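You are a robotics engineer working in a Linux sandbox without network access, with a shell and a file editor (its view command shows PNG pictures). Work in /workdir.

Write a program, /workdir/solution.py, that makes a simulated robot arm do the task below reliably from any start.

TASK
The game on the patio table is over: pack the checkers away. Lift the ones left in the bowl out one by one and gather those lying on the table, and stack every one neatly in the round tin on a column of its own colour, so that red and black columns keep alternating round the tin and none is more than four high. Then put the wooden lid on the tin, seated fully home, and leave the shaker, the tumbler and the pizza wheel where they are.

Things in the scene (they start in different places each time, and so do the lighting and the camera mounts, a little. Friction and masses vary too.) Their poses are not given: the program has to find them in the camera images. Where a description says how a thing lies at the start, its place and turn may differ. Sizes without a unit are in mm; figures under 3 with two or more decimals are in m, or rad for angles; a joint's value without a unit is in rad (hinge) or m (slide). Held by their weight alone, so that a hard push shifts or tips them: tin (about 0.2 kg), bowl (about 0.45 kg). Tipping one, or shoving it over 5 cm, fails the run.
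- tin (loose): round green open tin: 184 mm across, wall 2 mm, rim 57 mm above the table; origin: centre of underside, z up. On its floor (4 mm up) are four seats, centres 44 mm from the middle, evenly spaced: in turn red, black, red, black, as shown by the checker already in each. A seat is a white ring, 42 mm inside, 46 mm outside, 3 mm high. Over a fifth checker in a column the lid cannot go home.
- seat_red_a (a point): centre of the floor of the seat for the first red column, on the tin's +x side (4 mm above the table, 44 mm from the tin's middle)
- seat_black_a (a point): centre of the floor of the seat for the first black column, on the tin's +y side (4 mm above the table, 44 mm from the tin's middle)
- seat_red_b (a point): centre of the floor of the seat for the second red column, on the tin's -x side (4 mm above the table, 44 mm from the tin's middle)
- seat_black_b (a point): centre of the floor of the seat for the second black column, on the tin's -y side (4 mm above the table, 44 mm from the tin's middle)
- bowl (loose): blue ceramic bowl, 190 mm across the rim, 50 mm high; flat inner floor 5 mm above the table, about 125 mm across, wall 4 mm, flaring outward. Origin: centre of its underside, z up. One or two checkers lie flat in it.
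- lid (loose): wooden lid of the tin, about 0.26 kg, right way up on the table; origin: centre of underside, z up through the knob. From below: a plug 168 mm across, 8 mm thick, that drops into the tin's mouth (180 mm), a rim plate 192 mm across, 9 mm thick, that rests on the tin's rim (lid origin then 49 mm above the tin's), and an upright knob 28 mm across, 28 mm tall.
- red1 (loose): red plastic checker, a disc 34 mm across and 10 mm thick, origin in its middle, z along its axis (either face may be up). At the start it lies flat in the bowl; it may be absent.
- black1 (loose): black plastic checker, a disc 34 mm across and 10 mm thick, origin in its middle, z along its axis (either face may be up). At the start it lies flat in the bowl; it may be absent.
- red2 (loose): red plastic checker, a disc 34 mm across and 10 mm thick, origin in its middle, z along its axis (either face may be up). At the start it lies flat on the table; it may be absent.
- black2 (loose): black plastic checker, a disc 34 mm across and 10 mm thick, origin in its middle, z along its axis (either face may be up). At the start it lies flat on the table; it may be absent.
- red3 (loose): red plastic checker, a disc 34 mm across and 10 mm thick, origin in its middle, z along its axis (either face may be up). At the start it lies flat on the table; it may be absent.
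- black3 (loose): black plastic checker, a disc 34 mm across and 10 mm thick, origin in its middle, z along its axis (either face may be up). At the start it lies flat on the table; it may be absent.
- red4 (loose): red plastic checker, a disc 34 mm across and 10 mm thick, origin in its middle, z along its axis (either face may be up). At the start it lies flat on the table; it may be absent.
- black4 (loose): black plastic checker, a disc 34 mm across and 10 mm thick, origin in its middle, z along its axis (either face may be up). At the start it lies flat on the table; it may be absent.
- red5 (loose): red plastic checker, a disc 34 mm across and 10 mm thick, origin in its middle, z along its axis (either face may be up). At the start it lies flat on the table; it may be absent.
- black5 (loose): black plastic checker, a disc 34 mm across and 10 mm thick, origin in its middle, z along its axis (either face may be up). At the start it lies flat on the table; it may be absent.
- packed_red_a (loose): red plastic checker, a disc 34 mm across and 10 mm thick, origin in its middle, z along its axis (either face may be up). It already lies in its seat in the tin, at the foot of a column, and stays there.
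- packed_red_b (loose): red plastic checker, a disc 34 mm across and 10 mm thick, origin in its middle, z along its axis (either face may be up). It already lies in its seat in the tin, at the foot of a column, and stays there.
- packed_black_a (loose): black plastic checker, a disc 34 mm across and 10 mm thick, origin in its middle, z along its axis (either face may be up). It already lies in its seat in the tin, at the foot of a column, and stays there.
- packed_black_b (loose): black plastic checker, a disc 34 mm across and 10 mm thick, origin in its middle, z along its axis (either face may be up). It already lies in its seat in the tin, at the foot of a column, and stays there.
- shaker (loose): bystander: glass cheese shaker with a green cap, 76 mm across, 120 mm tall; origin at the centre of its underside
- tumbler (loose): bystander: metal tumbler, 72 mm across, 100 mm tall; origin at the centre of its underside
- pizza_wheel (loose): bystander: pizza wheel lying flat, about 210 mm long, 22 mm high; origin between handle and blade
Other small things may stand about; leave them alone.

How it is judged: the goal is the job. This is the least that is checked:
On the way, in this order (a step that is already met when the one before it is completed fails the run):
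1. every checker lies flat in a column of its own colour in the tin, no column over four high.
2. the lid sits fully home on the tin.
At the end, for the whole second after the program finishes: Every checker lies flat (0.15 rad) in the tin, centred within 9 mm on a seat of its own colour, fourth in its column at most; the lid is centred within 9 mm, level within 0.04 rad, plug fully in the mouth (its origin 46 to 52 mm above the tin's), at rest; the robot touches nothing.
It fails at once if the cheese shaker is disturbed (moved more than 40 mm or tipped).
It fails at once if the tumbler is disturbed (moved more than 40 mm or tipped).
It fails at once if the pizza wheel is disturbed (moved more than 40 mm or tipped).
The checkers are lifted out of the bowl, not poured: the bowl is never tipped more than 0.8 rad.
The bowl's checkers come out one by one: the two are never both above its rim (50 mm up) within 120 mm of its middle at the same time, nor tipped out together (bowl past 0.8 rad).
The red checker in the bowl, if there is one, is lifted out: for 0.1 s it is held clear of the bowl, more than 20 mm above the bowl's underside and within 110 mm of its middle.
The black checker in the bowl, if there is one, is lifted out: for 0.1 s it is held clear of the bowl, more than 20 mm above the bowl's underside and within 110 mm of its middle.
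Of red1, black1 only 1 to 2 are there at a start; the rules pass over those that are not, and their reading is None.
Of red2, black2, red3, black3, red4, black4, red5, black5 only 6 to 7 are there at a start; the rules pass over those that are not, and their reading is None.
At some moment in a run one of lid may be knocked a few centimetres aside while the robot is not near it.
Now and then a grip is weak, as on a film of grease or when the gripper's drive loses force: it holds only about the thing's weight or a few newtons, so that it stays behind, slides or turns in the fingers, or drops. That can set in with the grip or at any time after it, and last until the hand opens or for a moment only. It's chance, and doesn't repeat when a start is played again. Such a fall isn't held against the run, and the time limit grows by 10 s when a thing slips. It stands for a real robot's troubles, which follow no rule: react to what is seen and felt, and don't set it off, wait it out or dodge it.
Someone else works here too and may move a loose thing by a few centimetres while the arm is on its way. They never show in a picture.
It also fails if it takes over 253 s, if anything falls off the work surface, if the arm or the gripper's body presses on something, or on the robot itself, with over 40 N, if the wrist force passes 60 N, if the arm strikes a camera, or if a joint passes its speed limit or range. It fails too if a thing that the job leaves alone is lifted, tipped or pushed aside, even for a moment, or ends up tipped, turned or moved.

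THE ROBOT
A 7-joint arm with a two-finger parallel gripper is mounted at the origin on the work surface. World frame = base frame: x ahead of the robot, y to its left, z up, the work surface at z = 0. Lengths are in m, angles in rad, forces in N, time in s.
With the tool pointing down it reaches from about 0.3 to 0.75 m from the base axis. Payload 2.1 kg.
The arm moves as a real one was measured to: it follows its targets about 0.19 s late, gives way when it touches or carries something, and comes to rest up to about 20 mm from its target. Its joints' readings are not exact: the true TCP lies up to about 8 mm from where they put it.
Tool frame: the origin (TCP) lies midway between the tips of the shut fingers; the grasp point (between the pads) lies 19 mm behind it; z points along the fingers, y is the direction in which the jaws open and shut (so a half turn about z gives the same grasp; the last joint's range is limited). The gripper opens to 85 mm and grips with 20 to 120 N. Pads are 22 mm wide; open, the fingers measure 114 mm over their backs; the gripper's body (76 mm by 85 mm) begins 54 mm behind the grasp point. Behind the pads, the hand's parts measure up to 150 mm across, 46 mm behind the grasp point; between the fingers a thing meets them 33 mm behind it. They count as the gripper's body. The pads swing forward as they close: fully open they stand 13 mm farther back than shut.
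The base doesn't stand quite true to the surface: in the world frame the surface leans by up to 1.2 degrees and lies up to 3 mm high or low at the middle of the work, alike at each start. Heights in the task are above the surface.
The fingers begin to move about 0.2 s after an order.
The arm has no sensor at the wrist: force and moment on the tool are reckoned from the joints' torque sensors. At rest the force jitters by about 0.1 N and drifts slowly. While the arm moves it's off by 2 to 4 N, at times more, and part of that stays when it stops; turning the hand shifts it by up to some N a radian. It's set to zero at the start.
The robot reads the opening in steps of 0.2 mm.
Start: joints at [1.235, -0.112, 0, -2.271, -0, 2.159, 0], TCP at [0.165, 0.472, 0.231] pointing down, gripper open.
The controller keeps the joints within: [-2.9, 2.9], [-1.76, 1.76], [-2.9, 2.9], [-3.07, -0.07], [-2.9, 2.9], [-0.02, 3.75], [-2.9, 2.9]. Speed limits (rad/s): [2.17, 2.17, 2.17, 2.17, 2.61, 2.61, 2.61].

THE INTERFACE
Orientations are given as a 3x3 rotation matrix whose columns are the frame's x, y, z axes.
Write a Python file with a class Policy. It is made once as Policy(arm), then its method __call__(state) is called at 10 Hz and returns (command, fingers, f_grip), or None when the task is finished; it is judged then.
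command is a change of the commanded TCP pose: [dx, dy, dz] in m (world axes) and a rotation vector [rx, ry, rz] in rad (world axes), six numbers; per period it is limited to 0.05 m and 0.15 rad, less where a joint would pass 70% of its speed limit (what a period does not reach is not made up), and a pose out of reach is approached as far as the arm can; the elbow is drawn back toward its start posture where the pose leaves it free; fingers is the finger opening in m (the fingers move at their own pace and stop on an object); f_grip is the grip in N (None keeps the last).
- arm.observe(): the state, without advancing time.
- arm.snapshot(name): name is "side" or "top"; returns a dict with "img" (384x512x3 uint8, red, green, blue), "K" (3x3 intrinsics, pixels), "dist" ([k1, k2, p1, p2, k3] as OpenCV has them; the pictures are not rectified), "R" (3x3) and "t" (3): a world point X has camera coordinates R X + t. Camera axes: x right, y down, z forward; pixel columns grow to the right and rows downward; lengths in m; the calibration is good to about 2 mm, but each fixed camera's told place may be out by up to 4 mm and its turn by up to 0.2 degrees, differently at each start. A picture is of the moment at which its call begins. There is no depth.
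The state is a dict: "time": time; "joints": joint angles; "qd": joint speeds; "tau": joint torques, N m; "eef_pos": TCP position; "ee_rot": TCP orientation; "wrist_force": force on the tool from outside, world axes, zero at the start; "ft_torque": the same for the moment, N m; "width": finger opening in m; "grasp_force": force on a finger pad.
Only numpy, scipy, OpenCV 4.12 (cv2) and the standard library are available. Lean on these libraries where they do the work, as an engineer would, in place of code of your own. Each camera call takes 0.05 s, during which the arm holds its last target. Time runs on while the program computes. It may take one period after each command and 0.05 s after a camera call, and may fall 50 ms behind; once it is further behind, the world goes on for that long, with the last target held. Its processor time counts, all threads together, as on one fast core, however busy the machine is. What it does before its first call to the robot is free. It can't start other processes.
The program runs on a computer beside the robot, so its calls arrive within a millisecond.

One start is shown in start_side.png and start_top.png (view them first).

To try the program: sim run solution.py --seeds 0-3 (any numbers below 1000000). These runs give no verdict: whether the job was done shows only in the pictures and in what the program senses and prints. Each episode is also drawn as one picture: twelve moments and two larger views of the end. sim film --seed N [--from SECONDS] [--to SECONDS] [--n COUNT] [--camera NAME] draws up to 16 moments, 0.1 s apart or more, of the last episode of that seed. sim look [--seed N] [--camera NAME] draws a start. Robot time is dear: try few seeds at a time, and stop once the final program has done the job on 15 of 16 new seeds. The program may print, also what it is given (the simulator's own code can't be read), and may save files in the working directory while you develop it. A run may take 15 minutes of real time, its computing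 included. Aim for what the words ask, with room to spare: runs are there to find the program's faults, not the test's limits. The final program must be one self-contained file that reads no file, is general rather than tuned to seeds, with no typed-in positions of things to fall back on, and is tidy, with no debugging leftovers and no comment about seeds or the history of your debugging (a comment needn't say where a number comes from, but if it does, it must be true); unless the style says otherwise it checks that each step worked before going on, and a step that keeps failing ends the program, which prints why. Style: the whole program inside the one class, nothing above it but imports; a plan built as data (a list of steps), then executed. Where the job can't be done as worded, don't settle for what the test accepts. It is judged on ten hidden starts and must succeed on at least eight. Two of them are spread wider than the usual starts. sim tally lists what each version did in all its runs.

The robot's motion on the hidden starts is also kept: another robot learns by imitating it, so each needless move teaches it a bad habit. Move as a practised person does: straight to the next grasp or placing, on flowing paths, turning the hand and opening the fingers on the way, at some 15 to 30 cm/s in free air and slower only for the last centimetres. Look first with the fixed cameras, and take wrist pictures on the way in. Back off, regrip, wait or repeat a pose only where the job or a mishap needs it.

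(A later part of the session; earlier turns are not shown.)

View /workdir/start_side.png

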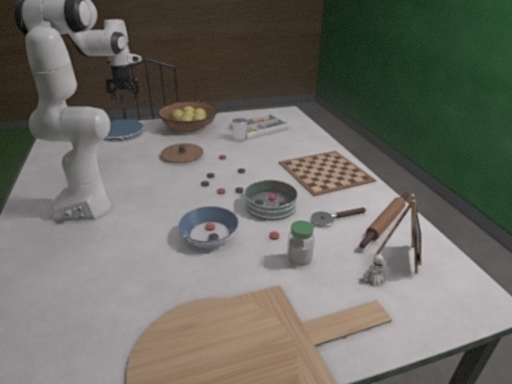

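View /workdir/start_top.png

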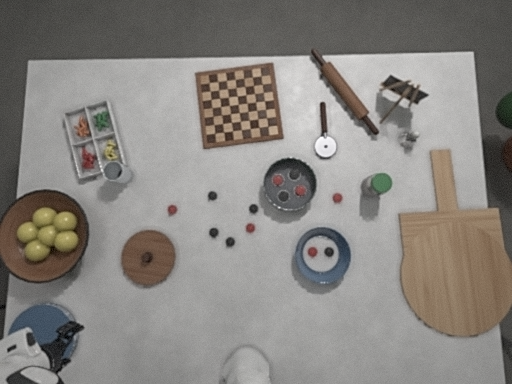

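```bash
cd /workdir && sed -n 1,620p solution.py
```

```bash
cd /workdir && sed -n 620,1300p solution.py
```

```text
from collections import deque
from types import SimpleNamespace

import cv2
import numpy as np
from scipy import ndimage
from scipy.optimize import least_squares
from scipy.spatial.transform import Rotation


class Policy:
    """Stacks the checkers in the tin by colour, then puts the lid on.

    A survey with the top camera gives a plan, a list of steps. Each step is a
    generator that yields once per control period and raises Mishap if its check fails.

    A "spot" is (x, y, height above the table) as the top camera sees it. A Kalman
    filter, fed with sightings of the wrist's round cap and with fingertip touches,
    turns spots into the TCP readings that reach them.
    """

    class Mishap(Exception):
        """A step did not work; the message says why."""

    # The things (m).
    PLANE = np.array([0.006, -0.0075, -0.005])  # table: z = PLANE . (x, y, 1)
    DISC_R, DISC_H = 0.017, 0.010
    TIN_R, TIN_H, TIN_FLOOR, SEAT_R = 0.092, 0.057, 0.004, 0.044
    BOWL_R, BOWL_H, BOWL_FLOOR, BOWL_FLOOR_R = 0.095, 0.050, 0.005, 0.0625
    LID_R, LID_H, LID_HOME, KNOB_R, KNOB_H = 0.096, 0.017, 0.049, 0.014, 0.028
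    COLUMN_MAX, FEWEST_CHECKERS = 4, 7
    OFF_SEAT = 0.007  # a checker farther than this from its seat is set down again
    MIX = {"black": (-0.3, -0.5, -0.2), "red": (1, -0.7, -0.3), "brown": (1, 0, -1), "white": (1, 0, 0)}

    # The robot: modified DH rows (a, d, alpha in quarter turns) and lengths on the tool axis.
    DH = ((0, 0.333, 0), (0, 0, -1), (0, 0.316, 1), (0.0825, 0, 1),
          (-0.0825, 0.384, -1), (0, 0, 1), (0.088, 0, 1))
    JOINT_OFFSETS = (-0.001, -0.002, 0.001, -0.005, 0.016, -0.007)  # first guess, refined in each run
    CAP_BACK, CAP_R = 0.349, 0.034
    REACH = (0.27, 0.78)

    # The motion.
    DT, LAG = 0.1, 0.19
    SPEED, CREEP, ACCEL, TURN_RATE = 0.28, 0.018, 0.6, 1.0
    FRICTION = np.array([0.0028, 0.0018, 0.0006, 0.0, 0.02, 0.017, 0.02])  # rad of target per joint
    LEAD = np.array([0.1, 0.03, 0.15, 0.28, 0.0, 0.28, 0.0])  # periods
    GAIN_P = np.array([0.8, 0.8, 0.0, 0.9, 0.9, 0.9])
    GAIN_I = np.array([0.08, 0.08, 0.2, 0.1, 0.1, 0.1])
    MOST_I = np.array([0.03, 0.03, 0.03, 0.1, 0.1, 0.5])
    TIP_GAP, KNOB_GAP = 0.0035, 0.004  # fingertips above what a gripped thing stands on
    DISC_GRIP, LID_GRIP, LID_OPENING = 35.0, 80.0, 0.054
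    TRIES, TIME_LIMIT = 8, 245.0

    def __init__(self, arm):
        cv2.setNumThreads(1)
        self.arm = arm
        self.state = None
        self.job = self.execute()

        # Filter state: 6 joint offsets, shift and turn of the top and of the side camera,
        # the table's plane, and a bias in the sighting of the cap and of the gripper.
        camera = [0.0025] * 3 + [0.0015] * 3
        sigma = np.r_[[0.005] * 4, 0.008, 0.008, camera, camera, 0.003, 0.002, 0.0015,
                      0.001, 0.001, 0.0015, 0.0004, 0.0004, 0.002]
        self.errors, self.cov = np.zeros(len(sigma)), np.diag(sigma ** 2)
        self.errors[:6] = self.JOINT_OFFSETS
        self.top_eye, self.last_sighted = None, {"top": np.zeros(3), "side": np.zeros(3)}

        self.tin = self.bowl = self.lid = None
        self.columns, self.loose, self.clutter = [], [], np.empty((0, 3))
        self.totals = {"red": 0, "black": 0}  # packed or not
        self.held = None
        self.empty_spots = []  # where the fingers have closed on nothing
        self.unsure_at = None  # where to look after a mishap
        self.tidy_tin = None  # the last picture of the tin with nothing amiss in it

        self.ref = self.command = None  # x, y, z, yaw, lean
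        self.command_rot = None
        self.trim, self.integral = np.zeros(6), np.zeros(6)
        self.sliding = np.zeros(7)  # the way each joint is meant to slide, -1 to 1
        self.sent = deque(maxlen=8)
        self.felt = deque(maxlen=9)
        self.pressing = False
        self.fingers, self.grip = 0.085, self.DISC_GRIP

    def __call__(self, state):
        self.state = state
        self.felt.append(np.r_[state["wrist_force"], state["ft_torque"]])
        if self.ref is None:
            rot = state["ee_rot"]
            self.ref = np.r_[state["eef_pos"], np.arctan2(rot[1, 0], rot[0, 0]), 0.0]
            self.command, self.command_rot = state["eef_pos"].copy(), Rotation.from_matrix(rot)
        try:
            next(self.job)
        except StopIteration:
            return None
        return self.servo(), self.fingers, self.grip

    # ------------------------------------------------------------------ the plan

    def make_plan(self):
        """Checkers gone astray, the bowl's, the others colour by colour, then the lid."""
        jobs = [(self.source(c), c.colour) for c in self.loose]
        first = sorted(job for job in jobs if job[0] != "table")
        last_colour = first[-1][1] if first else None
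        rest = sorted((job for job in jobs if job[0] == "table"), key=lambda job: (job[1] != last_colour, job))
        return [("stack", colour, place) for place, colour in first + rest] + [("close_tin",)]

    def source(self, checker):
        return "astray" if self.astray(checker) else checker.place

    @staticmethod
    def astray(checker):
        return checker.place in ("tin", "lid") or checker.edge_yaw is not None

    def execute(self):
        """Runs the plan. A step may hand back a new plan for the rest of the job."""
        plan, failures = [("survey",)], 0
        while plan:
            name, *args = plan[0]
            try:
                if self.unsure_at is not None:
                    yield from self.look_again()
                new_plan = yield from getattr(self, name)(*args)
                plan, failures = new_plan or plan[1:], 0
            except self.Mishap as why:
                failures += 1
                print(f"{self.state['time']:.1f} s, {' '.join(plan[0])}: {why}")
                if failures == self.TRIES:
                    print(f"Stopping: this step failed {failures} times.")
                    return
            if plan and self.state["time"] > self.TIME_LIMIT:
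                print(f"Stopping: out of time with {len(plan)} steps left.")
                return
        print(f"Done: columns of {[c.count for c in self.columns]}, lid home.")

    # ------------------------------------------------------------------ the steps

    def survey(self):
        picture = self.scan()
        yield
        if not self.columns:
            raise self.Mishap("cannot find the tin, the bowl and the lid")
        self.totals = {colour: -self.missing(colour) for colour in self.totals}
        self.clutter = self.find_clutter(picture)
        self.sight_checkers(self.snapshot("side"))
        return self.make_plan()

    def stack(self, colour, place):
        """Takes one checker of this colour and sets it on a column of its own."""
        if self.held is None:
            wanted = [c for c in self.loose if (c.colour, self.source(c)) == (colour, place)]
            if not wanted or place != "astray" and any(map(self.astray, self.loose)):
                yield
                return self.make_plan()
            yield from self.pick_checker(min(wanted, key=lambda c: self.gap(c.spot, self.ref)))
        if self.held.size == self.DISC_H:
            yield from self.lay_flat()
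            raise self.Mishap("the checker stood on its edge")
        yield from self.place_checker()

    def close_tin(self):
        """Makes sure on the way to the lid that all is packed, then seats the lid."""
        if self.held is None:
            for column in self.columns:
                if column.brushed and column.colour == "black":
                    yield from self.feel_column(column)
            lid = self.lid
            pose = self.best_grasp(lid.spot + [0, 0, self.LID_H + self.KNOB_GAP], (self.LID_OPENING,), lid)
            on_tin = self.gap(lid.spot, self.tin.spot) < self.TIN_R + self.LID_R - 0.02
            height = yield from self.reach_for(lid, self.LID_H, self.KNOB_GAP, pose, feel=on_tin)
            if on_tin and self.lid_is_home(height - self.LID_H):
                yield from self.withdraw()
                return None
            if not on_tin:
                self.scan()
                if self.loose:
                    return self.make_plan()
                self.check_packed()
            yield from self.grasp(lid, (2 * self.KNOB_R,), self.LID_GRIP)
        yield from self.seat_lid()
        yield from self.withdraw()

    def check_packed(self):
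        if self.lost() or not all(c.checked for c in self.columns):
            self.unsure_at = self.tin.spot
            raise self.Mishap("not every checker has been seen in its column")
        if sum(c.count - 1 for c in self.columns) < self.FEWEST_CHECKERS:
            self.unsure_at = self.lid.spot
            raise self.Mishap("too few checkers have been found")

    def pick_checker(self, checker):
        outward = self.seat(self.choose_column(checker.colour)) - self.tin.spot
        pose = self.best_grasp(checker.spot + [0, 0, self.TIP_GAP], (0.056, 0.05, 0.044), checker,
                               next_yaw=np.arctan2(outward[1], outward[0]), leans=(0, 0.35, -0.35),
                               about=checker.edge_yaw)
        if checker.place == "tin":
            for column in self.columns:
                column.brushed |= column.count > 1 and self.gap(self.seat(column), checker.spot) < 0.055
        try:
            yield from self.reach_for(checker, 0.0, 0.0005 if pose.lean else self.TIP_GAP, pose,
                                      feel=checker.place == "tin" and not checker.on_column)
            yield from self.grasp(checker, (2 * self.DISC_R, self.DISC_H), self.DISC_GRIP)
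        except self.Mishap:
            if self.unsure_at is not None:
                self.forget(checker)
            raise
        self.forget(checker)
        if checker.place == "tin" and pose.room < 0.004:  # so tight that the tin may have shifted
            self.unsure_at = self.tin.spot
            yield from self.look_again()

    def place_checker(self):
        column = self.choose_column(self.held.colour)
        pose = self.best_grasp(self.seat(column) + [0, 0, self.TIP_GAP], (0.046,), column,
                               leans=(self.ref[4],))
        early = yield from self.set_down(lambda: self.seat(column), pose)
        weak = self.state["grasp_force"] < 0.3 * self.DISC_GRIP  # then it slides up in the fingers unfelt
        if early is not None and early > 0.018:
            self.unsure_at = self.tin.spot
            raise self.Mishap("something is in the way of the column")
        landed = weak if early is None or early < -0.006 else early < 0.006
        column.count, column.checked, column.brushed = column.count + int(landed), False, False
        yield from self.release(pose.width)
        if not landed:
            self.unsure_at = self.seat(column)
            raise self.Mishap("the checker did not land at the column's height")

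    def lay_flat(self):
        """Stands a checker held by its faces on a free part of the table and tips it over."""
        spots = np.mgrid[0.36:0.6:0.02, -0.3:0.3:0.02, 0:1].reshape(3, -1).T
        room = self.gap(spots[:, None], self.obstacles(None)).min(axis=1)
        spot = spots[np.argmax(room.clip(0, 0.1) - 0.02 * self.gap(spots, self.ref))]
        pose = self.best_grasp(spot, (0.05,), None)
        yield from self.set_down(lambda: spot, pose)
        yield from self.release(pose.width)
        jaw = self.state["ee_rot"][:, 1]
        for step in [np.array([0, 0, 0.003])] * 6 + [0.003 * jaw] * 12:
            self.ref[:3] += step
            self.pressing = False
            yield
        self.unsure_at = spot

    def seat_lid(self):
        """Lowers the lid; if its plug catches on the rim, lifts it and shifts it away from that side."""
        shift = np.array([0, 0, self.TIN_H])
        bearing = np.arctan2(self.tin.spot[1], self.tin.spot[0])
        pose = SimpleNamespace(yaw=np.clip(self.ref[3], bearing - 2.5, bearing + 2.5), lean=0.0)
        for tries_left in (3, 2, 1, 0):
            early = yield from self.set_down(lambda: self.tin.spot + shift, pose, 0.024)
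            home = early is None or self.TIN_H + early < self.LID_HOME + 0.003
            if home or not tries_left:
                break
            moment = self.load()[3:]
            toward_contact = np.array([-moment[1], moment[0]])
            shift[:2] -= 0.006 * toward_contact / np.linalg.norm(toward_contact)
        weak = self.state["grasp_force"] < 0.3 * self.LID_GRIP
        yield from self.release(self.LID_OPENING)
        self.lid.spot, self.lid.side = np.r_[self.tin.spot[:2] + shift[:2], self.LID_HOME], None
        if early is None or not home or weak:
            self.unsure_at = self.tin.spot
            raise self.Mishap("the lid was not felt to go fully home")

    def lid_is_home(self, height):
        return self.gap(self.lid.spot, self.tin.spot) < 0.012 and abs(height - self.LID_HOME) < 0.0025

    def withdraw(self):
        clear = self.TIN_H + self.LID_H + self.KNOB_H + 0.03
        goal = np.r_[self.ref[:2], self.reading(self.tin.spot + [0, 0, clear])[2]]
        yield from self.travel(lambda: goal, self.ref[3], 0.0)
        yield from self.wait(lambda: self.state["eef_pos"][2] > goal[2] - 0.01, 1.0)

    def look_again(self):
        """After a mishap: finds out where things are, with no more motion than that takes."""
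        spot, self.unsure_at = self.unsure_at, None
        for column in self.columns:
            if self.missing(column.colour) > 0 and self.gap(self.seat(column), spot) < 0.012:
                yield from self.feel_column(column)
                if not self.lost():
                    return
        searching = bool(self.lost())
        bearing = np.arctan2(spot[1], spot[0])
        side = np.sign(np.arctan2(self.ref[1], self.ref[0]) - 1.3 * bearing) or 1.0
        for swing, least in ((0.0, 0.3), (0.7 * side, 0.3), (-0.7 * side, 0.12)):
            if swing:
                yield from self.step_aside(np.clip(bearing + swing, -1.2, 1.2))
            picture = self.scan()
            for colour in self.lost():
                self.loose += self.find_fallen(picture, colour, least)
                if swing and self.missing(colour) > 0:
                    self.loose += self.find_upright(picture, colour)
            if not self.lost() and (searching or self.in_view(picture, spot, self.TIN_R)):
                return
        for column in self.columns:
            if self.missing(column.colour) > 0 and self.held is None:
                yield from self.feel_column(column)
        if self.lost():
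            self.unsure_at = self.tin.spot
            raise self.Mishap(f"cannot find a {self.lost()[0]} checker")

    def step_aside(self, bearing):
        goal = np.r_[0.4 * self.unit(bearing), 0.12]
        yaw = np.clip(self.ref[3], bearing - 2.4, bearing + 2.4)
        yield from self.travel(lambda: goal, yaw, self.ref[4] if self.held else 0.0)
< truncated lines 305-353 >
...re it sits in the hand."""
        self.fingers, self.grip = 0.0, force
        yield
        if thing is not self.lid:
            self.scan()
        width = np.inf
        for _ in range(15):
            yield
            width, before = self.state["width"], width
            if width < max(sizes) + 0.003 and (before - width < 0.0005 or self.state["grasp_force"] > force / 2):
                break
        thing.size = next((size for size in sizes if size - 0.005 < width < size + 0.003), None)
        if thing.size is None:
            self.empty_spots += [thing.spot] if width < 0.005 else []
            yield from self.release(max(width, *sizes) + 0.01)
            self.unsure_at = thing.spot
            raise self.Mishap(f"the fingers closed to {1000 * abs(width):.0f} mm")
        thing.in_hand = self.state["ee_rot"].T @ (self.reading(thing.spot) - self.state["eef_pos"]) * [1, 0, 1]
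        self.held = thing

    def set_down(self, spot, pose, overshoot=0.014):
        """Lowers the held thing onto spot(). Returns how early it touched, None if it did not."""
        in_hand = self.hand(pose.yaw, pose.lean).apply(self.held.in_hand)
        return (yield from self.travel(lambda: self.reading(spot()) - in_hand, pose.yaw, pose.lean,
                                       watch=self.tin, overshoot=overshoot))

    def release(self, width):
        """Opens the fingers, looking round meanwhile."""
        self.held, self.fingers = None, width
        yield
        self.scan()
        yield from self.wait(lambda: self.state["width"] > width - 0.005, 1.5)

    def check_grip(self):
        thing, here = self.held, self.state["eef_pos"]
        if thing is None or self.state["width"] > thing.size - 0.007:
            return
        self.held = None
        if self.gap(here, self.reading(thing.spot)) < 0.012 and here[2] < thing.spot[2] + 0.055:
            self.loose += [thing] if thing.colour else []
            raise self.Mishap("it stayed behind")
        self.unsure_at = thing.spot = np.r_[2 * here[:2] - self.reading(here)[:2], 0.0]
        raise self.Mishap("it slipped out of the fingers")

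    def choose_column(self, colour):
        own = [c for c in self.columns if c.colour == colour and c.count < self.COLUMN_MAX]
        if not own:
            raise self.Mishap(f"both {colour} columns are full")
        strays = [c for c in self.loose if c.place == "tin"]
        return min(own, key=lambda c: (any(self.gap(s.spot, self.seat(c)) < 0.03 for s in strays),
                                       c.count, self.gap(self.seat(c), self.ref)))

    def seat(self, column):
        """The spot where the next checker of a column belongs."""
        return np.r_[self.tin.spot[:2] + self.SEAT_R * self.unit(self.tin.turn + column.angle),
                     self.TIN_FLOOR + column.count * self.DISC_H]

    def missing(self, colour):
        """How many checkers of a colour are neither packed, nor loose at a known spot, nor held."""
        accounted = sum(c.colour == colour for c in self.loose + ([self.held] if self.held else []))
        return self.totals[colour] - accounted - sum(c.count for c in self.columns if c.colour == colour)

    def lost(self):
        return [colour for colour in self.totals if self.missing(colour) > 0]

    def forget(self, checker):
        self.loose = [c for c in self.loose if c is not checker]

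    def obstacles(self, skip):
        """Spots along the upper edges of everything but `skip` and the held thing."""
        rims = [(self.tin, self.TIN_R - 0.001, self.TIN_H), (self.lid, self.LID_R, self.LID_H),
                (self.lid, self.KNOB_R, self.LID_H + self.KNOB_H)]
        rims += [(self.bowl, r, h) for r, h in np.linspace((self.BOWL_FLOOR_R + 0.002, 0.012),
                                                           (self.BOWL_R, self.BOWL_H), 4)]
        rims += [(c, self.DISC_R, self.DISC_H) for c in self.loose]
        edges = [self.hoop(thing.spot + [0, 0, h], r) for thing, r, h in rims
                 if thing is not skip and thing is not self.held]
        edges += [self.hoop(self.seat(c), self.DISC_R) for c in self.columns if c is not skip]
        return np.vstack(edges + [self.clutter])

    def best_grasp(self, spot, widths, skip, next_yaw=None, leans=(0.0,), about=None):
        """The yaw, lean and opening at a spot that leave room all round with least turning."""
        points = self.obstacles(skip) - spot
        points = points[np.hypot(points[:, 0], points[:, 1]) < 0.1]
        bearing = np.arctan2(spot[1], spot[0])
        yaws = bearing + np.linspace(-2.4, 2.4, 61)
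        turning = abs(yaws - self.ref[3]) + 0.25 * abs(yaws - bearing)
        if next_yaw is not None:
            onward = abs((yaws - next_yaw + np.pi / 2) % np.pi - np.pi / 2)
            turning += onward + 0.3 * (onward ** 2 + (yaws - self.ref[3]) ** 2)
        if about is not None:
            turning += 100 * abs(np.sin(yaws - about))
        options = []
        for lean in leans:
            x, y, z = np.moveaxis(points @ self.hand(yaws, lean).as_matrix(), 2, 0)
            for width in widths:
                # Pads, finger links, knuckles and body: half sizes and distance behind the tips.
                parts = ((0.011, width / 2 + 0.012, -0.004), (0.018, width / 2 + 0.03, 0.036),
                         (0.019, width / 2 + 0.04, 0.06), (0.04, 0.043, 0.07))
                room = np.full(len(yaws), (width - 2 * self.DISC_R) / 2 if len(widths) > 1 else 0.013)
                for half_x, half_y, back in parts:
                    outside = np.maximum(np.maximum(abs(x) - half_x, abs(y) - half_y), z + back)
                    room = np.minimum(room, outside.min(axis=1, initial=1.0))
                cost = turning - 800 * room + 12 * abs(lean)
                k = cost.argmin()
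                options.append(SimpleNamespace(yaw=yaws[k], lean=lean, width=width, room=room[k],
                                               cost=cost[k]))
            if max(option.room for option in options) > 0.003:
                break
        return min(options, key=lambda option: option.cost)

    # ------------------------------------------------------------------ motion

    def route(self, start, end):
        """An arch from start to end over whatever is between, and where its bent part lies."""
        points = self.obstacles(None)
        run = end[:2] - start[:2]
        length = max(np.linalg.norm(run), 1e-6)
        radius, hang = (self.LID_R + 0.025, 0.03) if self.held is self.lid else (0.08, 0.014)
        if length < 0.015:
            top = max(start[2] + 0.002, end[2] + (0.002 if end[2] > start[2] + 0.02 else 0.035))
            knees = [top - 0.001] * 2
        else:
            knees = [max(p[2] + 0.02, hang + points[self.gap(points, p) < radius + 0.015, 2].max(initial=0))
                     for p in (start, end)]
            knees = [p[2] if p[2] > 0.09 and knee <= p[2] + 0.02 else knee
                     for p, knee in zip((start, end), knees)]
            along = np.clip((points[:, :2] - start[:2]) @ run / length ** 2, 0, 1)
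            below = points[self.gap(points, start[:2] + along[:, None] * run) < radius, 2]
            top = max(below.max(initial=0) + hang + 0.025, *knees)
        bend = np.r_[run / length * min(0.07, length / 2), 0]
        up, down = np.r_[start[:2], top], np.r_[end[:2], top]
        t = np.linspace(0, 1, 16)[:, None]
        corners = [(1 - t) ** 2 * a + 2 * t * (1 - t) * b + t ** 2 * c
                   for a, b, c in ((np.r_[start[:2], knees[0]], up, up + bend),
                                   (down - bend, down, np.r_[end[:2], knees[1]]))]
        path = np.vstack([start, *corners, end])
        arc = np.r_[0, np.cumsum(np.linalg.norm(np.diff(path, axis=0), axis=1))]
        return path, arc

    def travel(self, goal, yaw, lean, watch=None, width=None, overshoot=0.0):
        """Moves the TCP to goal(), which may drift meanwhile, keeping an eye on `watch`.

        With `overshoot` it creeps on downward by that much until it touches. Returns the
        height above the goal at which the hand touched something, or None.
        """
        start, end = self.ref.copy(), goal()
        path, arc = self.route(start[:3], end)
        free_from, free_to, length = arc[1], arc[-2], arc[-1]
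        turn = np.array([yaw, lean]) - start[3:]
        free_speed = min(self.SPEED, self.TURN_RATE * (free_to - free_from) / (np.linalg.norm(turn) + 1e-6))
        stop = length + overshoot
        path, arc = np.vstack([path, end - [0, 0, overshoot]]), np.r_[arc, stop]
        done, speed, drift, waited, tick = 0.0, 0.0, np.zeros(3), 0, 0
        self.pressing = False
        while done < stop:
            left = length - done
            to_free = max(free_from - done, done - free_to, 0.0)
            limit = np.sqrt(free_speed ** 2 + self.ACCEL * to_free)
            if watch is None:
                limit = min(limit, self.CREEP + np.sqrt(self.ACCEL * left))
            else:
                limit = min(limit, self.CREEP + 2.8 * max(0.0, left - (0.005 if overshoot else 0.0)))
            if start[2] < 0.09:  # ease straight up, away from what is between or beside the fingers
                limit = min(limit, 0.04 + 3.5 * done)
            speed = min(speed + self.ACCEL * self.DT, limit, self.SPEED)
            if watch is not None and done > free_to and 0 < left < 0.012 and waited < 6:
                astray = self.gap(self.state["eef_pos"], self.ref) > 0.002 + 0.7 * left
                if astray:
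                    speed, waited = 0.0, waited + 1
            if width is not None and (done > free_to or self.state["eef_pos"][2] > min(start[2] + 0.03, path[1, 2] - 0.005)):
                self.fingers = width
                if done > free_to and left < 0.035 and waited < 12 and abs(self.state["width"] - width) > 0.015:
                    speed, waited = 0.0, waited + 1
            done = min(done + speed * self.DT, stop)
            share = np.clip((done - free_from) / (free_to - free_from), 0, 1)
            if share > 0:
                drift += np.clip(0.5 * (goal() - end - drift), -0.008, 0.008)
            self.ref = np.r_[[np.interp(done, arc, axis) for axis in path.T] + drift,
                             start[3:] + turn * share]
            height = self.state["eef_pos"][2]
            yield
            self.check_grip()
            stalled = left < 0 and height - self.state["eef_pos"][2] < 0.0005
            if done > free_to and tick > 5 and self.load()[2] > (1.5 if stalled else 3.5 if left < 0.012 else 8.0):
                # Take back the way the target had run ahead, so that the hand rests lightly.
                self.pressing = True
                self.ref[2] = self.state["eef_pos"][2] + 0.002
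                return self.state["eef_pos"][2] - goal()[2]
            tick += 1
            if watch is not None and left > 0.008 and tick % 2 == 0:
                self.glance(watch, "top" if tick % 4 and left > 0.04 else "side")
                if self.gap(goal(), end) > 0.018 or done > free_to and self.gap(goal(), end + drift) > 0.008:
                    raise self.Mishap("the target was moved")
        return None

    def wait(self, until, seconds):
        for _ in range(round(seconds / self.DT)):
            if until():
                return
            yield

    def load(self):
        """Force and moment on the tool, less what they were a moment ago."""
        felt = np.array(self.felt)
        return felt[-1] - np.median(felt[:-2], axis=0)

    def servo(self):
        """The command for this period: the reference plus a trim against friction and lag.

        Feedback compares the arm's pose with the reference of one lag ago, and fades at speed.
        """
        state, place, rot = self.state, self.ref[:3].copy(), self.hand(*self.ref[3:])
        if len(self.sent) > 2 and not self.pressing:
            times, places, rots = zip(*self.sent)
            index = np.searchsorted(times, state["time"] - self.LAG + np.linspace(-0.095, 0.095, 20)) - 1
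            weights = np.bincount(index.clip(0), minlength=len(times))
            twist = Rotation.concatenate(rots).mean(weights) * Rotation.from_matrix(state["ee_rot"].T)
            error = np.r_[np.average(places, 0, weights) - state["eef_pos"], twist.as_rotvec()]
            error /= 1 + (np.linalg.norm(place - places[-3]) / 0.012) ** 2
            jacobian = self.jacobian(state["eef_pos"], state["joints"])
            to_joints = np.linalg.pinv(jacobian)
            advance = to_joints @ np.r_[place - places[-1], (rot * rots[-1].inv()).as_rotvec()]
            self.sliding = np.clip(self.sliding + 200 * advance + 20 * to_joints @ error, -1, 1)
            self.integral = np.clip(self.integral + self.GAIN_I * error, -self.MOST_I, self.MOST_I)
            self.trim = (self.integral + self.GAIN_P * error
                         + jacobian @ (self.FRICTION * self.sliding + self.LEAD * advance))
        step = self.limited(place + self.trim[:3] - self.command, 0.04)
        twist = self.limited((Rotation.from_rotvec(self.trim[3:]) * rot * self.command_rot.inv()).as_rotvec(), 0.12)
        self.command = self.command + step
        self.command_rot = Rotation.from_rotvec(twist) * self.command_rot
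        self.sent.append((self.arm.observe()["time"], place, rot))
        return np.r_[step, twist]

    # ------------------------------------------------------------------ the arm and its errors

    def hand(self, yaw, lean):
        """The tool pointing at the table, turned by yaw and leaning about the jaws' axis."""
        level = Rotation.from_rotvec([self.PLANE[1], -self.PLANE[0], 0])
        return level * Rotation.from_euler("ZYX", np.stack(np.broadcast_arrays(yaw, lean, np.pi), -1))

    @staticmethod
    def pad_retreat(width):
        """How far behind the TCP the fingertips stand at an opening."""
        return 0.0572 - np.sqrt(0.0575 ** 2 - (width / 2 - 0.0057) ** 2)

    def links(self, joints):
        """The seven joint frames as 4x4 matrices."""
        frames = [np.eye(4)]
        for (a, d, quarter), q in zip(self.DH, joints):
            link = np.eye(4)
            link[:3, :3] = Rotation.from_euler("XZ", [quarter * np.pi / 2, q]).as_matrix()
            link[:3, 3] = [a, 0, 0] + d * link[:3, 2]
            frames.append(frames[-1] @ link)
        return np.array(frames[1:])

    def jacobian(self, point, joints):
        frames = self.links(joints)
        return np.c_[np.cross(frames[:, :3, 2], point - frames[:, :3, 3]), frames[:, :3, 2]].T

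    def joint_model(self, point, joints):
        """How a point on the hand shifts with the offsets of the first six joints."""
        return self.jacobian(point, joints)[:3, :6]

    def posture(self, point):
        """Joint angles, elbow up, that put the downward TCP at a point."""
        upper, fore = np.hypot(0.316, 0.0825), np.hypot(0.384, 0.0825)
        out, rise = np.hypot(*point[:2]) - 0.088, point[2] + 0.2804 - 0.333
```

```text
        out, rise = np.hypot(*point[:2]) - 0.088, point[2] + 0.2804 - 0.333
        span = min(np.hypot(out, rise), upper + fore - 1e-3)
        shoulder = np.arccos((upper ** 2 + span ** 2 - fore ** 2) / (2 * upper * span))
        elbow = np.arccos((upper ** 2 + fore ** 2 - span ** 2) / (2 * upper * fore))
        q2 = np.arctan2(out, rise) - shoulder - np.arctan2(0.0825, 0.316)
        q4 = elbow - np.pi - np.arctan2(0.0825, 0.316) - np.arctan2(0.0825, 0.384)
        return [np.arctan2(point[1], point[0]), q2, 0, q4, 0, q2 - q4, 0]

    def sight_model(self, point, shift):
        """How a point seems to move sideways in the top camera, given how it truly shifts."""
        ray = point - self.top_eye
        shift = shift.copy()
        shift[:, 6:9], shift[:, 9:12] = np.eye(3), np.cross(np.eye(3), ray).T
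        return np.c_[np.eye(2), -ray[:2] / ray[2]] @ shift

    def spot_model(self, spot):
        """How a spot's true place depends on the filter's state."""
        model = np.zeros((3, len(self.errors)))
        model[2, 18:21] = spot[0] - np.mean(self.REACH), spot[1], 1
        model[:2] = -self.sight_model(self.world(spot), model)
        return model

    def reading_model(self, spot):
        """How the TCP reading that reaches a spot depends on the filter's state."""
        point, model = self.world(spot), self.spot_model(spot)
        model[:, :6] = -self.joint_model(point, self.posture(point))
        return model

    def reading(self, spot):
        return self.world(spot) + self.reading_model(spot) @ self.errors

    def learn(self, model, measured, sigma):
        gain = self.cov @ model.T @ np.linalg.inv(model @ self.cov @ model.T + sigma ** 2 * np.eye(len(model)))
        self.errors = self.errors + gain @ (measured - model @ self.errors)
        self.cov = self.cov - gain @ model @ self.cov

    def sight_cap(self, picture):
        """Compares the wrist's dark cap in a top picture with where the joints put it."""
        state = picture.state
        cap = state["eef_pos"] - self.CAP_BACK * state["ee_rot"][:, 2]
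        pixel = self.project(picture, cap)[0]
        inside = np.all((pixel > 25) & (pixel < np.array(picture.img.shape[1::-1]) - 25))
        if not inside or np.linalg.norm(cap - self.last_sighted["top"]) < 0.03:
            return
        shift = np.zeros((3, len(self.errors)))
        shift[:, :6], shift[:, 21:24] = self.joint_model(cap, state["joints"]), np.eye(3)
        model = self.sight_model(cap, shift)
        guess = np.r_[cap[:2] + model @ self.errors, cap[2] - self.PLANE @ [*cap[:2], 1]]
        seen, quality = self.fit_circle(picture, guess, self.CAP_R, "black", 0.012)
        seen, quality = self.fit_circle(picture, seen, self.CAP_R, "black", 0.005)
        if quality > 0.8:
            self.learn(model, seen[:2] - cap[:2], 0.001)
            self.last_sighted["top"] = cap

    def sight_gripper(self, picture):
        """Compares the gripper's outline in a side picture with where the joints put it."""
        state = picture.state
        tcp, rot = state["eef_pos"], state["ee_rot"]
        if tcp[2] > 0.16 or np.linalg.norm(tcp - self.last_sighted["side"]) < 0.015:
            return
        middle = tcp - 0.06 * rot[:, 2]
        shift = np.zeros((3, len(self.errors)))
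        shift[:, :6], shift[:, 24:] = self.joint_model(middle, state["joints"]), np.eye(3)
        solids = [tcp + solid @ rot.T for solid in self.gripper_solids(state["width"])]
        if self.sight_from_side(picture, middle, shift, solids, "black", 0.42, tcp - 0.135 * rot[:, 2]):
            self.last_sighted["side"] = tcp

    def sight_checkers(self, picture):
        """Ties the side camera to the top one by the checkers that both see."""
        for checker in self.loose:
            if checker.place == "table":
                solid = np.vstack([self.hoop(checker.spot + [0, 0, h], self.DISC_R) for h in (0, self.DISC_H)])
                self.sight_from_side(picture, self.world(checker.spot), self.spot_model(checker.spot),
                                     [self.world(solid)], checker.colour, 0.3 if checker.colour == "red" else 0.5)

    def sight_from_side(self, picture, point, shift, solids, kind, least, top=None):
        """Learns from one outline in a side picture, if it is clear and not wildly off."""
        shift[:, 12:15], shift[:, 15:18] = np.eye(3), np.cross(np.eye(3), point - picture.eye).T
        to_pixels = (self.project(picture, point + 0.001 * np.eye(3)) - self.project(picture, point)).T / 0.001
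        model, sigma = to_pixels @ shift, np.array([0.25, 0.7])
        seen, quality = self.match_outline(picture, solids, kind, top)
        doubt = np.sqrt(np.diag(model @ self.cov @ model.T) + sigma ** 2)
        good = quality > least and np.all(abs(seen - model @ self.errors) < 3 * doubt)
        if good:
            self.learn(model, seen, sigma)
        return good

    def gripper_solids(self, width):
        """The gripper as it looks in pictures: convex pieces, each a set of corners in the tool frame."""
        def bar(a, b, half_x, radius):
            ends = np.vstack([end + radius * self.unit(np.arange(8) * np.pi / 4) for end in (a, b)])
            return np.vstack([np.c_[np.full(16, x), ends] for x in (half_x, -half_x)])

        # One finger's pivots, as (distance from the axis, distance behind the TCP).
        tip = np.array([width / 2, self.pad_retreat(width)])
        heel, elbow = tip + [0.0075, 0.0445], tip + [0.0255, 0.051]
        root = np.array([0.0306, 0.1077])
        knuckle = root + 0.0317 * self.unit(np.arcsin((width / 2 - 0.0057) / 0.0575) - 0.58)
        finger = [bar(tip + [0.0045, 0.009], tip + [0.009, 0.04], 0.007, 0.005),
                  bar(heel, np.array([0.0132, 0.1017]), 0.012, 0.004), bar(heel, elbow, 0.0085, 0.005),
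                  bar(elbow, knuckle, 0.0105, 0.004), bar(knuckle, root, 0.007, 0.004)]
        body = [np.vstack([self.hoop(np.array([0, 0, back]), 0.034) for back in (0.124, 0.172)]),
                bar(np.array([-0.0175, 0.0985]), np.array([0.0175, 0.0985]), 0.016, 0.0165)]
        return [piece * [1, side, -1] for piece in finger for side in (1, -1)] + [p * [1, 1, -1] for p in body]

    # ------------------------------------------------------------------ keeping track of the scene

    def scan(self):
        """Updates all that the top camera can see; what the arm hides is remembered."""
        picture = self.snapshot("top")
        self.sight_cap(picture)
        self.find_vessels(picture)
        if self.tin is None:
            return picture
        seen = self.find_checkers(picture, np.array([0.45, 0.0, 0.0]), (0.34, 0.66))
        remembered = [c for c in self.loose if c.place == "tin" or c.edge_yaw is not None
                      or not self.in_view(picture, c.spot, 0.025)]
        remembered = [c for c in remembered if all(self.gap(c.spot, s.spot) > 0.025 for s in seen)]
        newcomers = [s for s in seen if all(s is not c for c in self.loose)]
        self.loose = remembered + seen
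        for new in newcomers:
            twins = [c for c in remembered if c.colour == new.colour and self.gap(c.spot, new.spot) < 0.08]
            if twins and self.missing(new.colour) < 0:  # a remembered checker was moved into view
                self.forget(min(twins, key=lambda c: self.gap(c.spot, new.spot)))
        self.inspect_tin(picture)
        side = self.snapshot("side")
        self.sight_gripper(side)
        for thing in (self.tin, self.lid, *seen):
            if (self.in_view(picture, thing.spot, thing.radius) and self.in_view(side, thing.spot, thing.radius)
                    and not (thing.colour and self.screened(side, thing))):
                thing.side = (side, thing.spot.copy())
        return picture

    def screened(self, picture, checker):
        """Whether another thing stands between a checker and the side camera."""
        edges = self.obstacles(checker)
        back = picture.eye - self.world(checker.spot)
        back /= np.linalg.norm(back[:2])
        along = (edges - checker.spot)[:, :2] @ back[:2]
        sight = checker.spot + along[:, None] * back
        return np.any((along > 0) & (self.gap(edges, sight) < self.DISC_R) & (edges[:, 2] > sight[:, 2]))

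    def glance(self, thing, camera):
        """A quick look on the way, to see whether the target and what is beside it are still in place."""
        picture = self.snapshot(camera)
        if camera == "side":
            self.sight_gripper(picture)
            spot = self.track_from_side(picture, thing)
            if spot is not None and self.gap(spot, thing.spot) > (0.012 if thing.colour else 0.007):
                thing.spot, thing.side = spot, None
                if thing is self.tin:
                    self.unsure_at = spot
                    raise self.Mishap("the tin was moved")
            return
        self.sight_cap(picture)
        before = [(vessel, vessel.spot) for vessel in (self.tin, self.bowl, self.lid) if vessel is not thing]
        self.find_vessels(picture)
        if thing is self.tin:
            self.inspect_tin(picture)
        elif thing.colour and thing.place != "tin" and self.in_view(picture, thing.spot, 0.025):
            others = [c for c in self.loose if c is not thing]
            seen = [s.spot for s in self.find_checkers(picture, thing.spot, 0.09) if s.colour == thing.colour
                    and all(self.gap(s.spot, c.spot) > 0.015 for c in others)]
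            thing.spot = min(seen, key=lambda spot: self.gap(spot, thing.spot), default=thing.spot)
        if thing.colour and any(self.gap(vessel.spot, spot) > 0.01 and self.gap(vessel.spot, thing.spot) < 0.16
                                for vessel, spot in before):
            raise self.Mishap("something beside the target was moved")

    @staticmethod
    def thing(spot, radius, colour=None, place=None, on_column=False):
        return SimpleNamespace(spot=np.array(spot), radius=radius, colour=colour, place=place,
                               on_column=on_column, side=None, turn=0.0, edge_yaw=None, in_hand=None, size=None)

    def find_vessels(self, picture):
        """Tin, bowl and lid: three dark circles of much the same size, told apart by what is inside."""
        step = 0.004
        view, spots = self.rectify(picture, np.array([0.5, 0.0, self.DISC_H]), (0.38, 0.7), step)
        outline = self.roundness(view, 0.097, step)
        floors = self.roundness(255 - view.clip(0, 255), self.BOWL_FLOOR_R, step)
        warmth = self.shade(view, "brown")
        warmth = cv2.filter2D(warmth - np.median(warmth), -1, self.ring(0.07, 0.088, step))
        red = self.shade(view, "red") - picture.redness > 0.2
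        found, lid_quality = {}, 0.5
        for peak in self.peaks(outline, 0.28, 21)[:6]:
            spot = spots[peak]
            if not self.reachable(spot) or not self.in_view(picture, spot, 0.06):
                continue
            distance = self.gap(spots, spot)
            floor = np.where(distance < 0.04, floors, 0)
            if warmth[peak] > 0.06:
                top = self.along_ray(picture, spot, self.lid_level(spot) + self.LID_H)
                top, _ = self.fit_circle(picture, top, self.LID_R, "brown", 0.01)
                top, quality = self.fit_circle(picture, top, self.LID_R - 0.001, "brown", 0.008)
                if quality > lid_quality and (self.lid is None or self.gap(top, self.lid.spot) < 0.2):
                    found["lid"], lid_quality = top - [0, 0, self.LID_H], quality
            elif floor.max() > 0.5 and warmth[peak] < -0.05:
                spot = np.r_[spots.reshape(-1, 3)[floor.argmax(), :2], self.BOWL_FLOOR]
                found.setdefault("bowl", self.fit_circle(picture, spot, self.BOWL_FLOOR_R, "white", 0.007)[0] * [1, 1, 0])
            elif outline[peak] > 0.42 and red[distance < 0.07].mean() > 0.05 and self.in_view(picture, spot, 0.085):
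                found.setdefault("tin", self.along_ray(picture, spot, self.TIN_H) * [1, 1, 0])
        if self.tin is None and len(found) == 3:
            self.tin, self.bowl, self.lid = (self.thing(found[name], radius) for name, radius in (
                ("tin", self.TIN_R), ("bowl", self.BOWL_R), ("lid", self.LID_R)))
        if self.tin is None:
            return
        self.bowl.spot = found.get("bowl", self.bowl.spot)
        if self.held is not self.lid:
            self.lid.spot = found.get("lid", self.lid.spot)
        if self.gap(found.get("tin", self.tin.spot), self.tin.spot) > 0.012:
            self.tin.spot, self.tin.side = found["tin"], None

    def lid_level(self, spot):
        """About how high a lid lies at this spot: in the tin's mouth, on or against its rim, or flat."""
        if self.tin is None:
            return 0.0
        return np.interp(self.gap(spot, self.tin.spot), (0.02, 0.09, 0.11, 0.17, 0.18),
                         (self.LID_HOME + 0.004, self.TIN_H, 0.035, 0.03, 0.0))

    def support(self, spot):
        """What a checker outside the tin lies on, and how high that is."""
        if self.gap(spot, self.bowl.spot) < self.BOWL_FLOOR_R + 0.01:
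            return "bowl", self.BOWL_FLOOR
        return ("lid", self.LID_H) if self.gap(spot, self.lid.spot) < self.LID_R else ("table", 0.0)

    def find_checkers(self, picture, middle, half):
        """The checkers in view outside the tin: patches that stand out evenly all the way round."""
        step = 0.002
        view, spots = self.rectify(picture, np.r_[middle[:2], 0.008], half, step)
        redness = self.shade(view, "red") - picture.redness
        kernel = self.ring(0.0, 0.013, step, 0.026) - self.ring(0.021, 0.026, step)
        spokes = self.unit(np.arange(24) * np.pi / 12) / step
        knob = self.along_ray(picture, self.lid.spot + [0, 0, self.LID_H + self.KNOB_H / 2], 0.008)
        checkers = []
        for colour, shade, least in (("red", redness, 0.17), ("black", self.shade(view, "black"), 0.33)):
            contrast = cv2.filter2D(shade, -1, kernel)
            for peak in self.peaks(contrast, least, 11):
                spot = spots[peak]
                if not self.open_ground(picture, spot) or self.gap(spot, knob) < 0.033:
                    continue
                inner, outer, hue = (ndimage.map_coordinates(image, (peak + spokes * r).T, order=1, mode="nearest")
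                                     for image, r in ((shade, 0.011), (shade, 0.023), (redness, 0.008)))
                if (np.sort(inner - outer)[5] < 0.5 * contrast[peak] or not self.in_view(picture, spot, 0.022)
                        or (hue.mean() < 0.24 if colour == "red" else not -0.06 < hue.mean() < 0.07)):
                    continue
                place, floor = self.support(spot)
                spot, quality = self.fit_circle(picture, self.along_ray(picture, spot, floor + 0.006),
                                                self.DISC_R - 0.002, colour, 0.006)
                if quality > (0.5 if colour == "red" else 0.7) and all(self.gap(spot, c.spot) > 0.02 for c in checkers):
< truncated lines 249-346 >
...       for peak in self.peaks(contrast, 0.15 if colour == "red" else 0.45, 21):
            spot = spots[peak]
            if (not self.open_ground(picture, spot) or not self.in_view(picture, spot, 0.035)
                    or self.gap(spot, np.vstack([self.clutter, *self.empty_spots])).min() < 0.02
                    or self.gap(self.along_ray(picture, spot, 0.1), self.clutter).min() < 0.04
                    or any(self.gap(spot, t.spot) < t.radius + 0.006 for t in (self.lid, *self.loose))):
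                continue
            near = self.gap(spots, spot) < 0.04
            patches, _ = ndimage.label(near & (shade > shade[peak] - 0.45 * contrast[peak]))
            bar = spots[patches == patches[peak]][:, :2]
            spread, axes = np.linalg.eigh(np.cov(bar.T, bias=True))
            plain = np.percentile(abs(redness[near]), 60) < 0.05 and np.median(view[near]) > 0.6 * np.median(view)
            if plain and max(1.8 * spread[0], 0.006 ** 2) < spread[1] < 0.013 ** 2:
                place, floor = self.support(spot)
                checker = self.thing([*bar.mean(axis=0), floor], self.DISC_R, colour, place)
                checker.edge_yaw = np.arctan2(axes[1, 1], axes[0, 1])
                return [checker]
        return []

    def open_ground(self, picture, spot):
        """Whether a spot is within reach and neither the tin nor the bowl's wall is seen there."""
        in_tin = self.gap(self.along_ray(picture, spot, self.TIN_H / 2), self.tin.spot) < self.TIN_R + 0.006
        in_bowl = self.gap(self.along_ray(picture, spot, self.BOWL_H), self.bowl.spot) < self.BOWL_R
        on_floor = self.gap(spot, self.bowl.spot) < self.BOWL_FLOOR_R - 0.006
        return self.reachable(spot) and not in_tin and (on_floor or not in_bowl)

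    def find_clutter(self, picture):
        """Spots on the bystanders: round ones by their outline, wooden ones by their hue."""
        step = 0.003
        view, spots = self.rectify(picture, np.array([0.55, 0.0, self.DISC_H]), (0.32, 0.66), step)
        warmth, redness, dark = (self.shade(view, kind) for kind in ("brown", "red", "black"))
        wooden = ndimage.binary_opening(warmth - np.median(warmth) > 0.12, iterations=2)
        edge = spots[wooden & ~ndimage.binary_erosion(wooden)][::2]
        known = (self.tin, self.bowl, self.lid, *self.loose)
        for thing in known:
            edge = edge[self.gap(edge, thing.spot) > thing.radius + 0.012]
        clutter = [edge * [1, 1, 0] + [0, 0, 0.022]]
        outline = self.roundness(view, 0.039, step, either_way=True)
        for thing in known:
            outline[self.gap(spots, thing.spot) < thing.radius + 0.03] = 0
        outline[wooden] = 0
        hub = cv2.filter2D(dark, -1, self.ring(0, 0.005, step, 0.02) - self.ring(0.011, 0.02, step))
        blade = spots.reshape(-1, 3)[(hub.clip(0) * ndimage.maximum_filter(outline, 3).clip(0) ** 2).argmax()]
        clutter.append(self.hoop(np.r_[blade[:2], 0.022], 0.041))
        outline[self.gap(spots, blade) < 0.07] = 0
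        for peak in self.peaks(outline, 0.25, 15)[:3]:  # shaker and tumbler, and a spare for a shadow
            height = 0.12 if redness[peak] < picture.redness - 0.1 else 0.1
            clutter.append(self.hoop(self.along_ray(picture, spots[peak], height), 0.039))
        return np.vstack(clutter)

    def track_from_side(self, picture, thing):
        """Where a thing is now, by its patch in an earlier side picture; None if unclear."""
        if thing.side is None or self.gap(thing.side[1], thing.spot) > 0.005:
            return None
        earlier, spot = thing.side
        if thing.colour:
            outline = np.vstack([self.hoop(spot + [0, 0, h], thing.radius + 0.005) for h in (0, self.DISC_H)])
        else:
            outline = np.vstack([self.hoop(spot + [0, 0, h], thing.radius + 0.005) for h in (0, 0.03)])
        x, y, w, h = cv2.boundingRect(self.project(picture, self.world(outline)).astype(np.float32))
        margin = 20
        if min(x, y) < margin or x + w + margin > picture.img.shape[1] or y + h + margin > picture.img.shape[0]:
            return None
        pixels = np.mgrid[y:y + h, x:x + w][::-1].reshape(2, -1).T
        mask = ~self.hidden(picture, picture.eye + self.rays(picture, pixels)).reshape(h, w)
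        if mask.mean() < (0.9 if thing.colour else 0.35):
            return None
        window = picture.img[y - margin:y + h + margin, x - margin:x + w + margin]
        match = cv2.matchTemplate(window, earlier.img[y:y + h, x:x + w], cv2.TM_CCOEFF_NORMED,
                                  mask=mask.astype(np.uint8))
        match = cv2.resize(np.nan_to_num(match, posinf=0, neginf=0), None, fx=5, fy=5, interpolation=cv2.INTER_CUBIC)
        point = self.world(spot)
        options = []
        for peak in self.peaks(match, max(0.8, match.max() - 0.12), 15):
            shift = (np.array(peak[::-1]) - 2) / 5 - margin
            ray = self.rays(picture, self.project(picture, point) + shift)[0]
            options.append(np.r_[(picture.eye + ray * (point[2] - picture.eye[2]) / ray[2])[:2], spot[2]])
        others = [c for c in self.loose if c is not thing and thing.colour]
        return min((s for s in options if self.gap(s, spot) < 0.06
                    and all(self.gap(s, c.spot) > 0.025 for c in others)),
                   key=lambda s: self.gap(s, thing.spot), default=None)

    # ------------------------------------------------------------------ pictures

    def snapshot(self, name):
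        """A picture, with the arm at that moment as a set of spheres."""
        state = self.arm.observe()
        picture = SimpleNamespace(state=state, **{k: np.asarray(v) for k, v in self.arm.snapshot(name).items()})
        picture.eye = -picture.R.T @ picture.t
        if name == "top":
            self.top_eye = picture.eye
            table = picture.img[96:-96:4, 128:-128:4].astype(np.float32)
            picture.redness = np.median(self.shade(table, "red"))
            picture.white = np.median(table / (table[..., 1:2] + 1), axis=(0, 1)) * 255
        frames = self.links(state["joints"])
        joint, across = frames[:, :3, 3], frames[4, :3, 1]
        tcp, (ahead, jaw, down) = state["eef_pos"], state["ee_rot"].T
        tips = (state["width"] / 2 + 0.005) * jaw
        limbs = [(joint[0] * 0, joint[1], 0.11), (joint[1], joint[2], 0.1), (joint[2], joint[3], 0.11),
                 (joint[3], joint[4], 0.07), ((joint[3] + joint[4]) / 2 + 0.03 * across, joint[4] + 0.07 * across, 0.06),
                 (joint[4], joint[6], 0.055), (tcp - 0.34 * down, tcp - 0.12 * down, 0.05),
                 (tcp - 0.2 * down, tcp - 0.2 * down + 0.04 * (ahead + jaw), 0.045),
                 (tcp - 0.09 * down - 0.05 * jaw, tcp - 0.09 * down + 0.05 * jaw, 0.03),
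                 (tcp - 0.055 * down - tips - 0.015 * jaw, tcp - 0.055 * down + tips + 0.015 * jaw, 0.026)]
        limbs += [(tcp + s * tips - 0.008 * down, tcp + s * tips - 0.04 * down, 0.017) for s in (1, -1)]
        if self.held is not None:
            limbs.append((tcp, tcp, self.held.radius + 0.005))
        picture.spheres = np.vstack([np.linspace([*a, r], [*b, r], 7) for a, b, r in limbs])
        return picture

    @staticmethod
    def hidden(picture, points):
        """Which of these world points have the arm on their line of sight."""
        rays = points - picture.eye
        centres = picture.spheres[:, :3] - picture.eye
        along = rays / np.linalg.norm(rays, axis=1, keepdims=True) @ centres.T
        return ((centres ** 2).sum(1) - along ** 2 < picture.spheres[:, 3] ** 2).any(axis=1)

    def in_view(self, picture, spot, radius):
        return not self.hidden(picture, self.world(np.vstack([spot, self.hoop(spot, radius)]))).any()

    @staticmethod
    def project(picture, points):
        return cv2.projectPoints(np.reshape(points, (-1, 3)), cv2.Rodrigues(picture.R)[0], picture.t,
                                 picture.K, picture.dist)[0][:, 0]

    @staticmethod
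    def rays(picture, pixels):
        flat = cv2.undistortPoints(np.ascontiguousarray(pixels, float)[:, None], picture.K, picture.dist)[:, 0]
        return np.c_[flat, np.ones(len(flat))] @ picture.R

    def along_ray(self, picture, spot, height):
        """The spot at another height that the camera sees in the same place."""
        ray = self.world(spot) - picture.eye
        return np.r_[spot[:2] + ray[:2] / ray[2] * (height - spot[2]), height]

    def rectify(self, picture, middle, half, step):
        """A true-to-scale view round a spot (rows along x, columns along y) and each pixel's spot."""
        n = np.round(np.broadcast_to(half, 2) / step).astype(int)
        corner = middle - np.r_[n * step, 0]
        axes = np.array([[0, 1], [1, 0], self.PLANE[1::-1]]) * step
        to_camera = np.c_[picture.R @ axes, picture.R @ self.world(corner) + picture.t]
        maps = cv2.initUndistortRectifyMap(picture.K, picture.dist, np.linalg.inv(to_camera), np.eye(3),
                                           tuple(2 * n[::-1] + 1), cv2.CV_32FC1)
        view = cv2.remap(picture.img, *maps, cv2.INTER_CUBIC, borderMode=cv2.BORDER_REPLICATE)
        spots = corner + step * np.moveaxis(np.indices((*view.shape[:2], 1))[..., 0], 0, 2)
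        return view.astype(np.float32), spots

    def shade(self, view, kind):
        """How black, red, brown or white each pixel is, on a log scale to discount the lighting."""
        return cv2.transform(cv2.log(view + 10), np.float32([self.MIX[kind]]))

    def roundness(self, view, radius, step, either_way=False):
        """For each pixel, how fully the edges at this radius close round it."""
        gx, gy = np.gradient(-cv2.GaussianBlur(self.shade(view, "black"), (0, 0), 0.8))
        strength, angle = cv2.cartToPolar(gx, gy)
        strength /= strength + 0.02
        kernel = self.ring(radius - step, radius + step, step)
        x, y = np.indices(kernel.shape) - len(kernel) // 2
        fold = 2 if either_way else 1
        return sum(cv2.filter2D(strength * wave(fold * angle), -1, kernel * wave(fold * np.arctan2(y, x)))
                   for wave in (np.cos, np.sin))

    def match_outline(self, picture, solids, kind, top=None):
        """The shift in pixels that lays the solids' outline, below `top`, on the picture's edges.

        Also returns how well they agree, from 0 to 1.
        """
        zoom, search = 4, 5
        corners = [self.project(picture, solid) for solid in solids]
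        x, y, w, h = cv2.boundingRect(np.float32(np.vstack(corners)))
        origin, size = np.array([x, y]) - 2, np.array([w, h]) + 5
        shape = np.zeros(size[::-1] * zoom, np.float32)
        for points in corners:
            cv2.fillConvexPoly(shape, cv2.convexHull(np.int32((points - origin) * zoom * 16)), 1.0, shift=4)
        view = cv2.warpAffine(np.float32(picture.img), zoom * np.c_[np.eye(2), search - origin],
                              tuple((size + 2 * search) * zoom), flags=cv2.INTER_CUBIC)
        shade = view @ np.float32((1, -1, 0) if kind == "red" else (-0.3, -0.5, -0.2))
        wanted, edges = (np.dstack(np.gradient(cv2.GaussianBlur(image, (0, 0), 1.5))[::-1])
                         for image in (shape, shade))
        edges /= np.linalg.norm(edges, axis=2, keepdims=True) + 4
        if top is not None:
            wanted[:int((self.project(picture, top)[0, 1] - origin[1]) * zoom)] = 0
        score = cv2.matchTemplate(edges, wanted, cv2.TM_CCORR) / np.linalg.norm(wanted, axis=2).sum()
        _, quality, _, best = cv2.minMaxLoc(cv2.resize(score, None, fx=5, fy=5, interpolation=cv2.INTER_CUBIC))
        return (np.array(best) - 2) / (5 * zoom) - search, quality

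    def fit_circle(self, picture, spot, radius, kind, span, wall=0.0):
        """Refines the centre of a disc, or of a cylinder's top, from its outline.

        Returns the centre and the share of the visible outline that agrees with it.
        """
        step, spokes = 0.001, 48
        n, low = round((radius + span) / step) + 3, round((radius - span) / step)
        view, _ = self.rectify(picture, spot, n * step, step)
        if kind in ("red", "brown"):  # a plain colour difference, in which a shadow on grey vanishes
            shade = view / picture.white @ np.float32(self.MIX[kind])
        else:
            shade = self.shade(view, kind)
        shade = cv2.GaussianBlur(shade, (0, 0), 1.5)
        polar = cv2.warpPolar(shade, (4 * n, spokes), (n, n), n, cv2.INTER_LINEAR + cv2.WARP_FILL_OUTLIERS)
        fall = ndimage.gaussian_filter1d(polar, 3, axis=1, order=1)[:, 4 * low:-12]
        reach = (low + fall.argmin(axis=1) / 4) * step
        ways = self.unit(np.arange(spokes) * 2 * np.pi / spokes)[:, ::-1]
        eye = picture.eye - self.world(spot)
        reach -= np.maximum(0, ways @ eye[:2] - radius) * wall / (eye[2] + wall)  # the wall in sight
        in_sight = ~self.hidden(picture, self.world(spot + np.c_[radius * ways, np.zeros(spokes)]))
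        if in_sight.mean() < 0.25:
            return spot, 0.0
        edge = (ways * reach[:, None])[in_sight]
        free = in_sight.mean() > 0.8  # a part of the outline does not tell the size as well
        fit = least_squares(lambda p: np.r_[self.gap(edge, p) - radius - free * p[2], p[2]], np.zeros(3),
                            loss="cauchy", f_scale=step, x_scale=step, ftol=1e-3)
        agreed = np.mean(abs(fit.fun[:-1]) < 2 * step) if abs(fit.x[2]) < 0.004 else 0.0
        return spot + np.r_[fit.x[:2], 0], agreed

    @staticmethod
    def ring(inner, outer, step, size=None):
        """A kernel that averages over a ring."""
        n = int((size or outer) / step) + 1
        radius = np.hypot(*np.mgrid[-n:n + 1, -n:n + 1]) * step
        kernel = np.float32((radius >= inner) & (radius <= outer))
        return kernel / kernel.sum()

    @staticmethod
    def peaks(score, least, size):
        """Local maxima above `least`, best first."""
        found = np.argwhere((score == cv2.dilate(score, np.ones((size, size)))) & (score > least))
        return sorted(map(tuple, found), key=lambda peak: -score[peak])

    # ------------------------------------------------------------------ geometry

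    def world(self, spot):
        point = np.array(spot, float)
        point[..., 2] += point[..., :2] @ self.PLANE[:2] + self.PLANE[2]
        return point

    def reachable(self, spot):
        return self.REACH[0] < np.hypot(*spot[:2]) < self.REACH[1]

    def hoop(self, spot, radius):
        angles = np.linspace(0, 2 * np.pi, 16 + int(500 * radius), endpoint=False)
        return spot + np.c_[radius * self.unit(angles), np.zeros(len(angles))]

    @staticmethod
    def unit(angle):
        return np.stack([np.cos(angle), np.sin(angle)], axis=-1)

    @staticmethod
    def gap(a, b):
        """Horizontal distance."""
        return np.linalg.norm(a[..., :2] - b[..., :2], axis=-1)

    @staticmethod
    def limited(vector, most):
        return vector * most / max(np.linalg.norm(vector), most)
```

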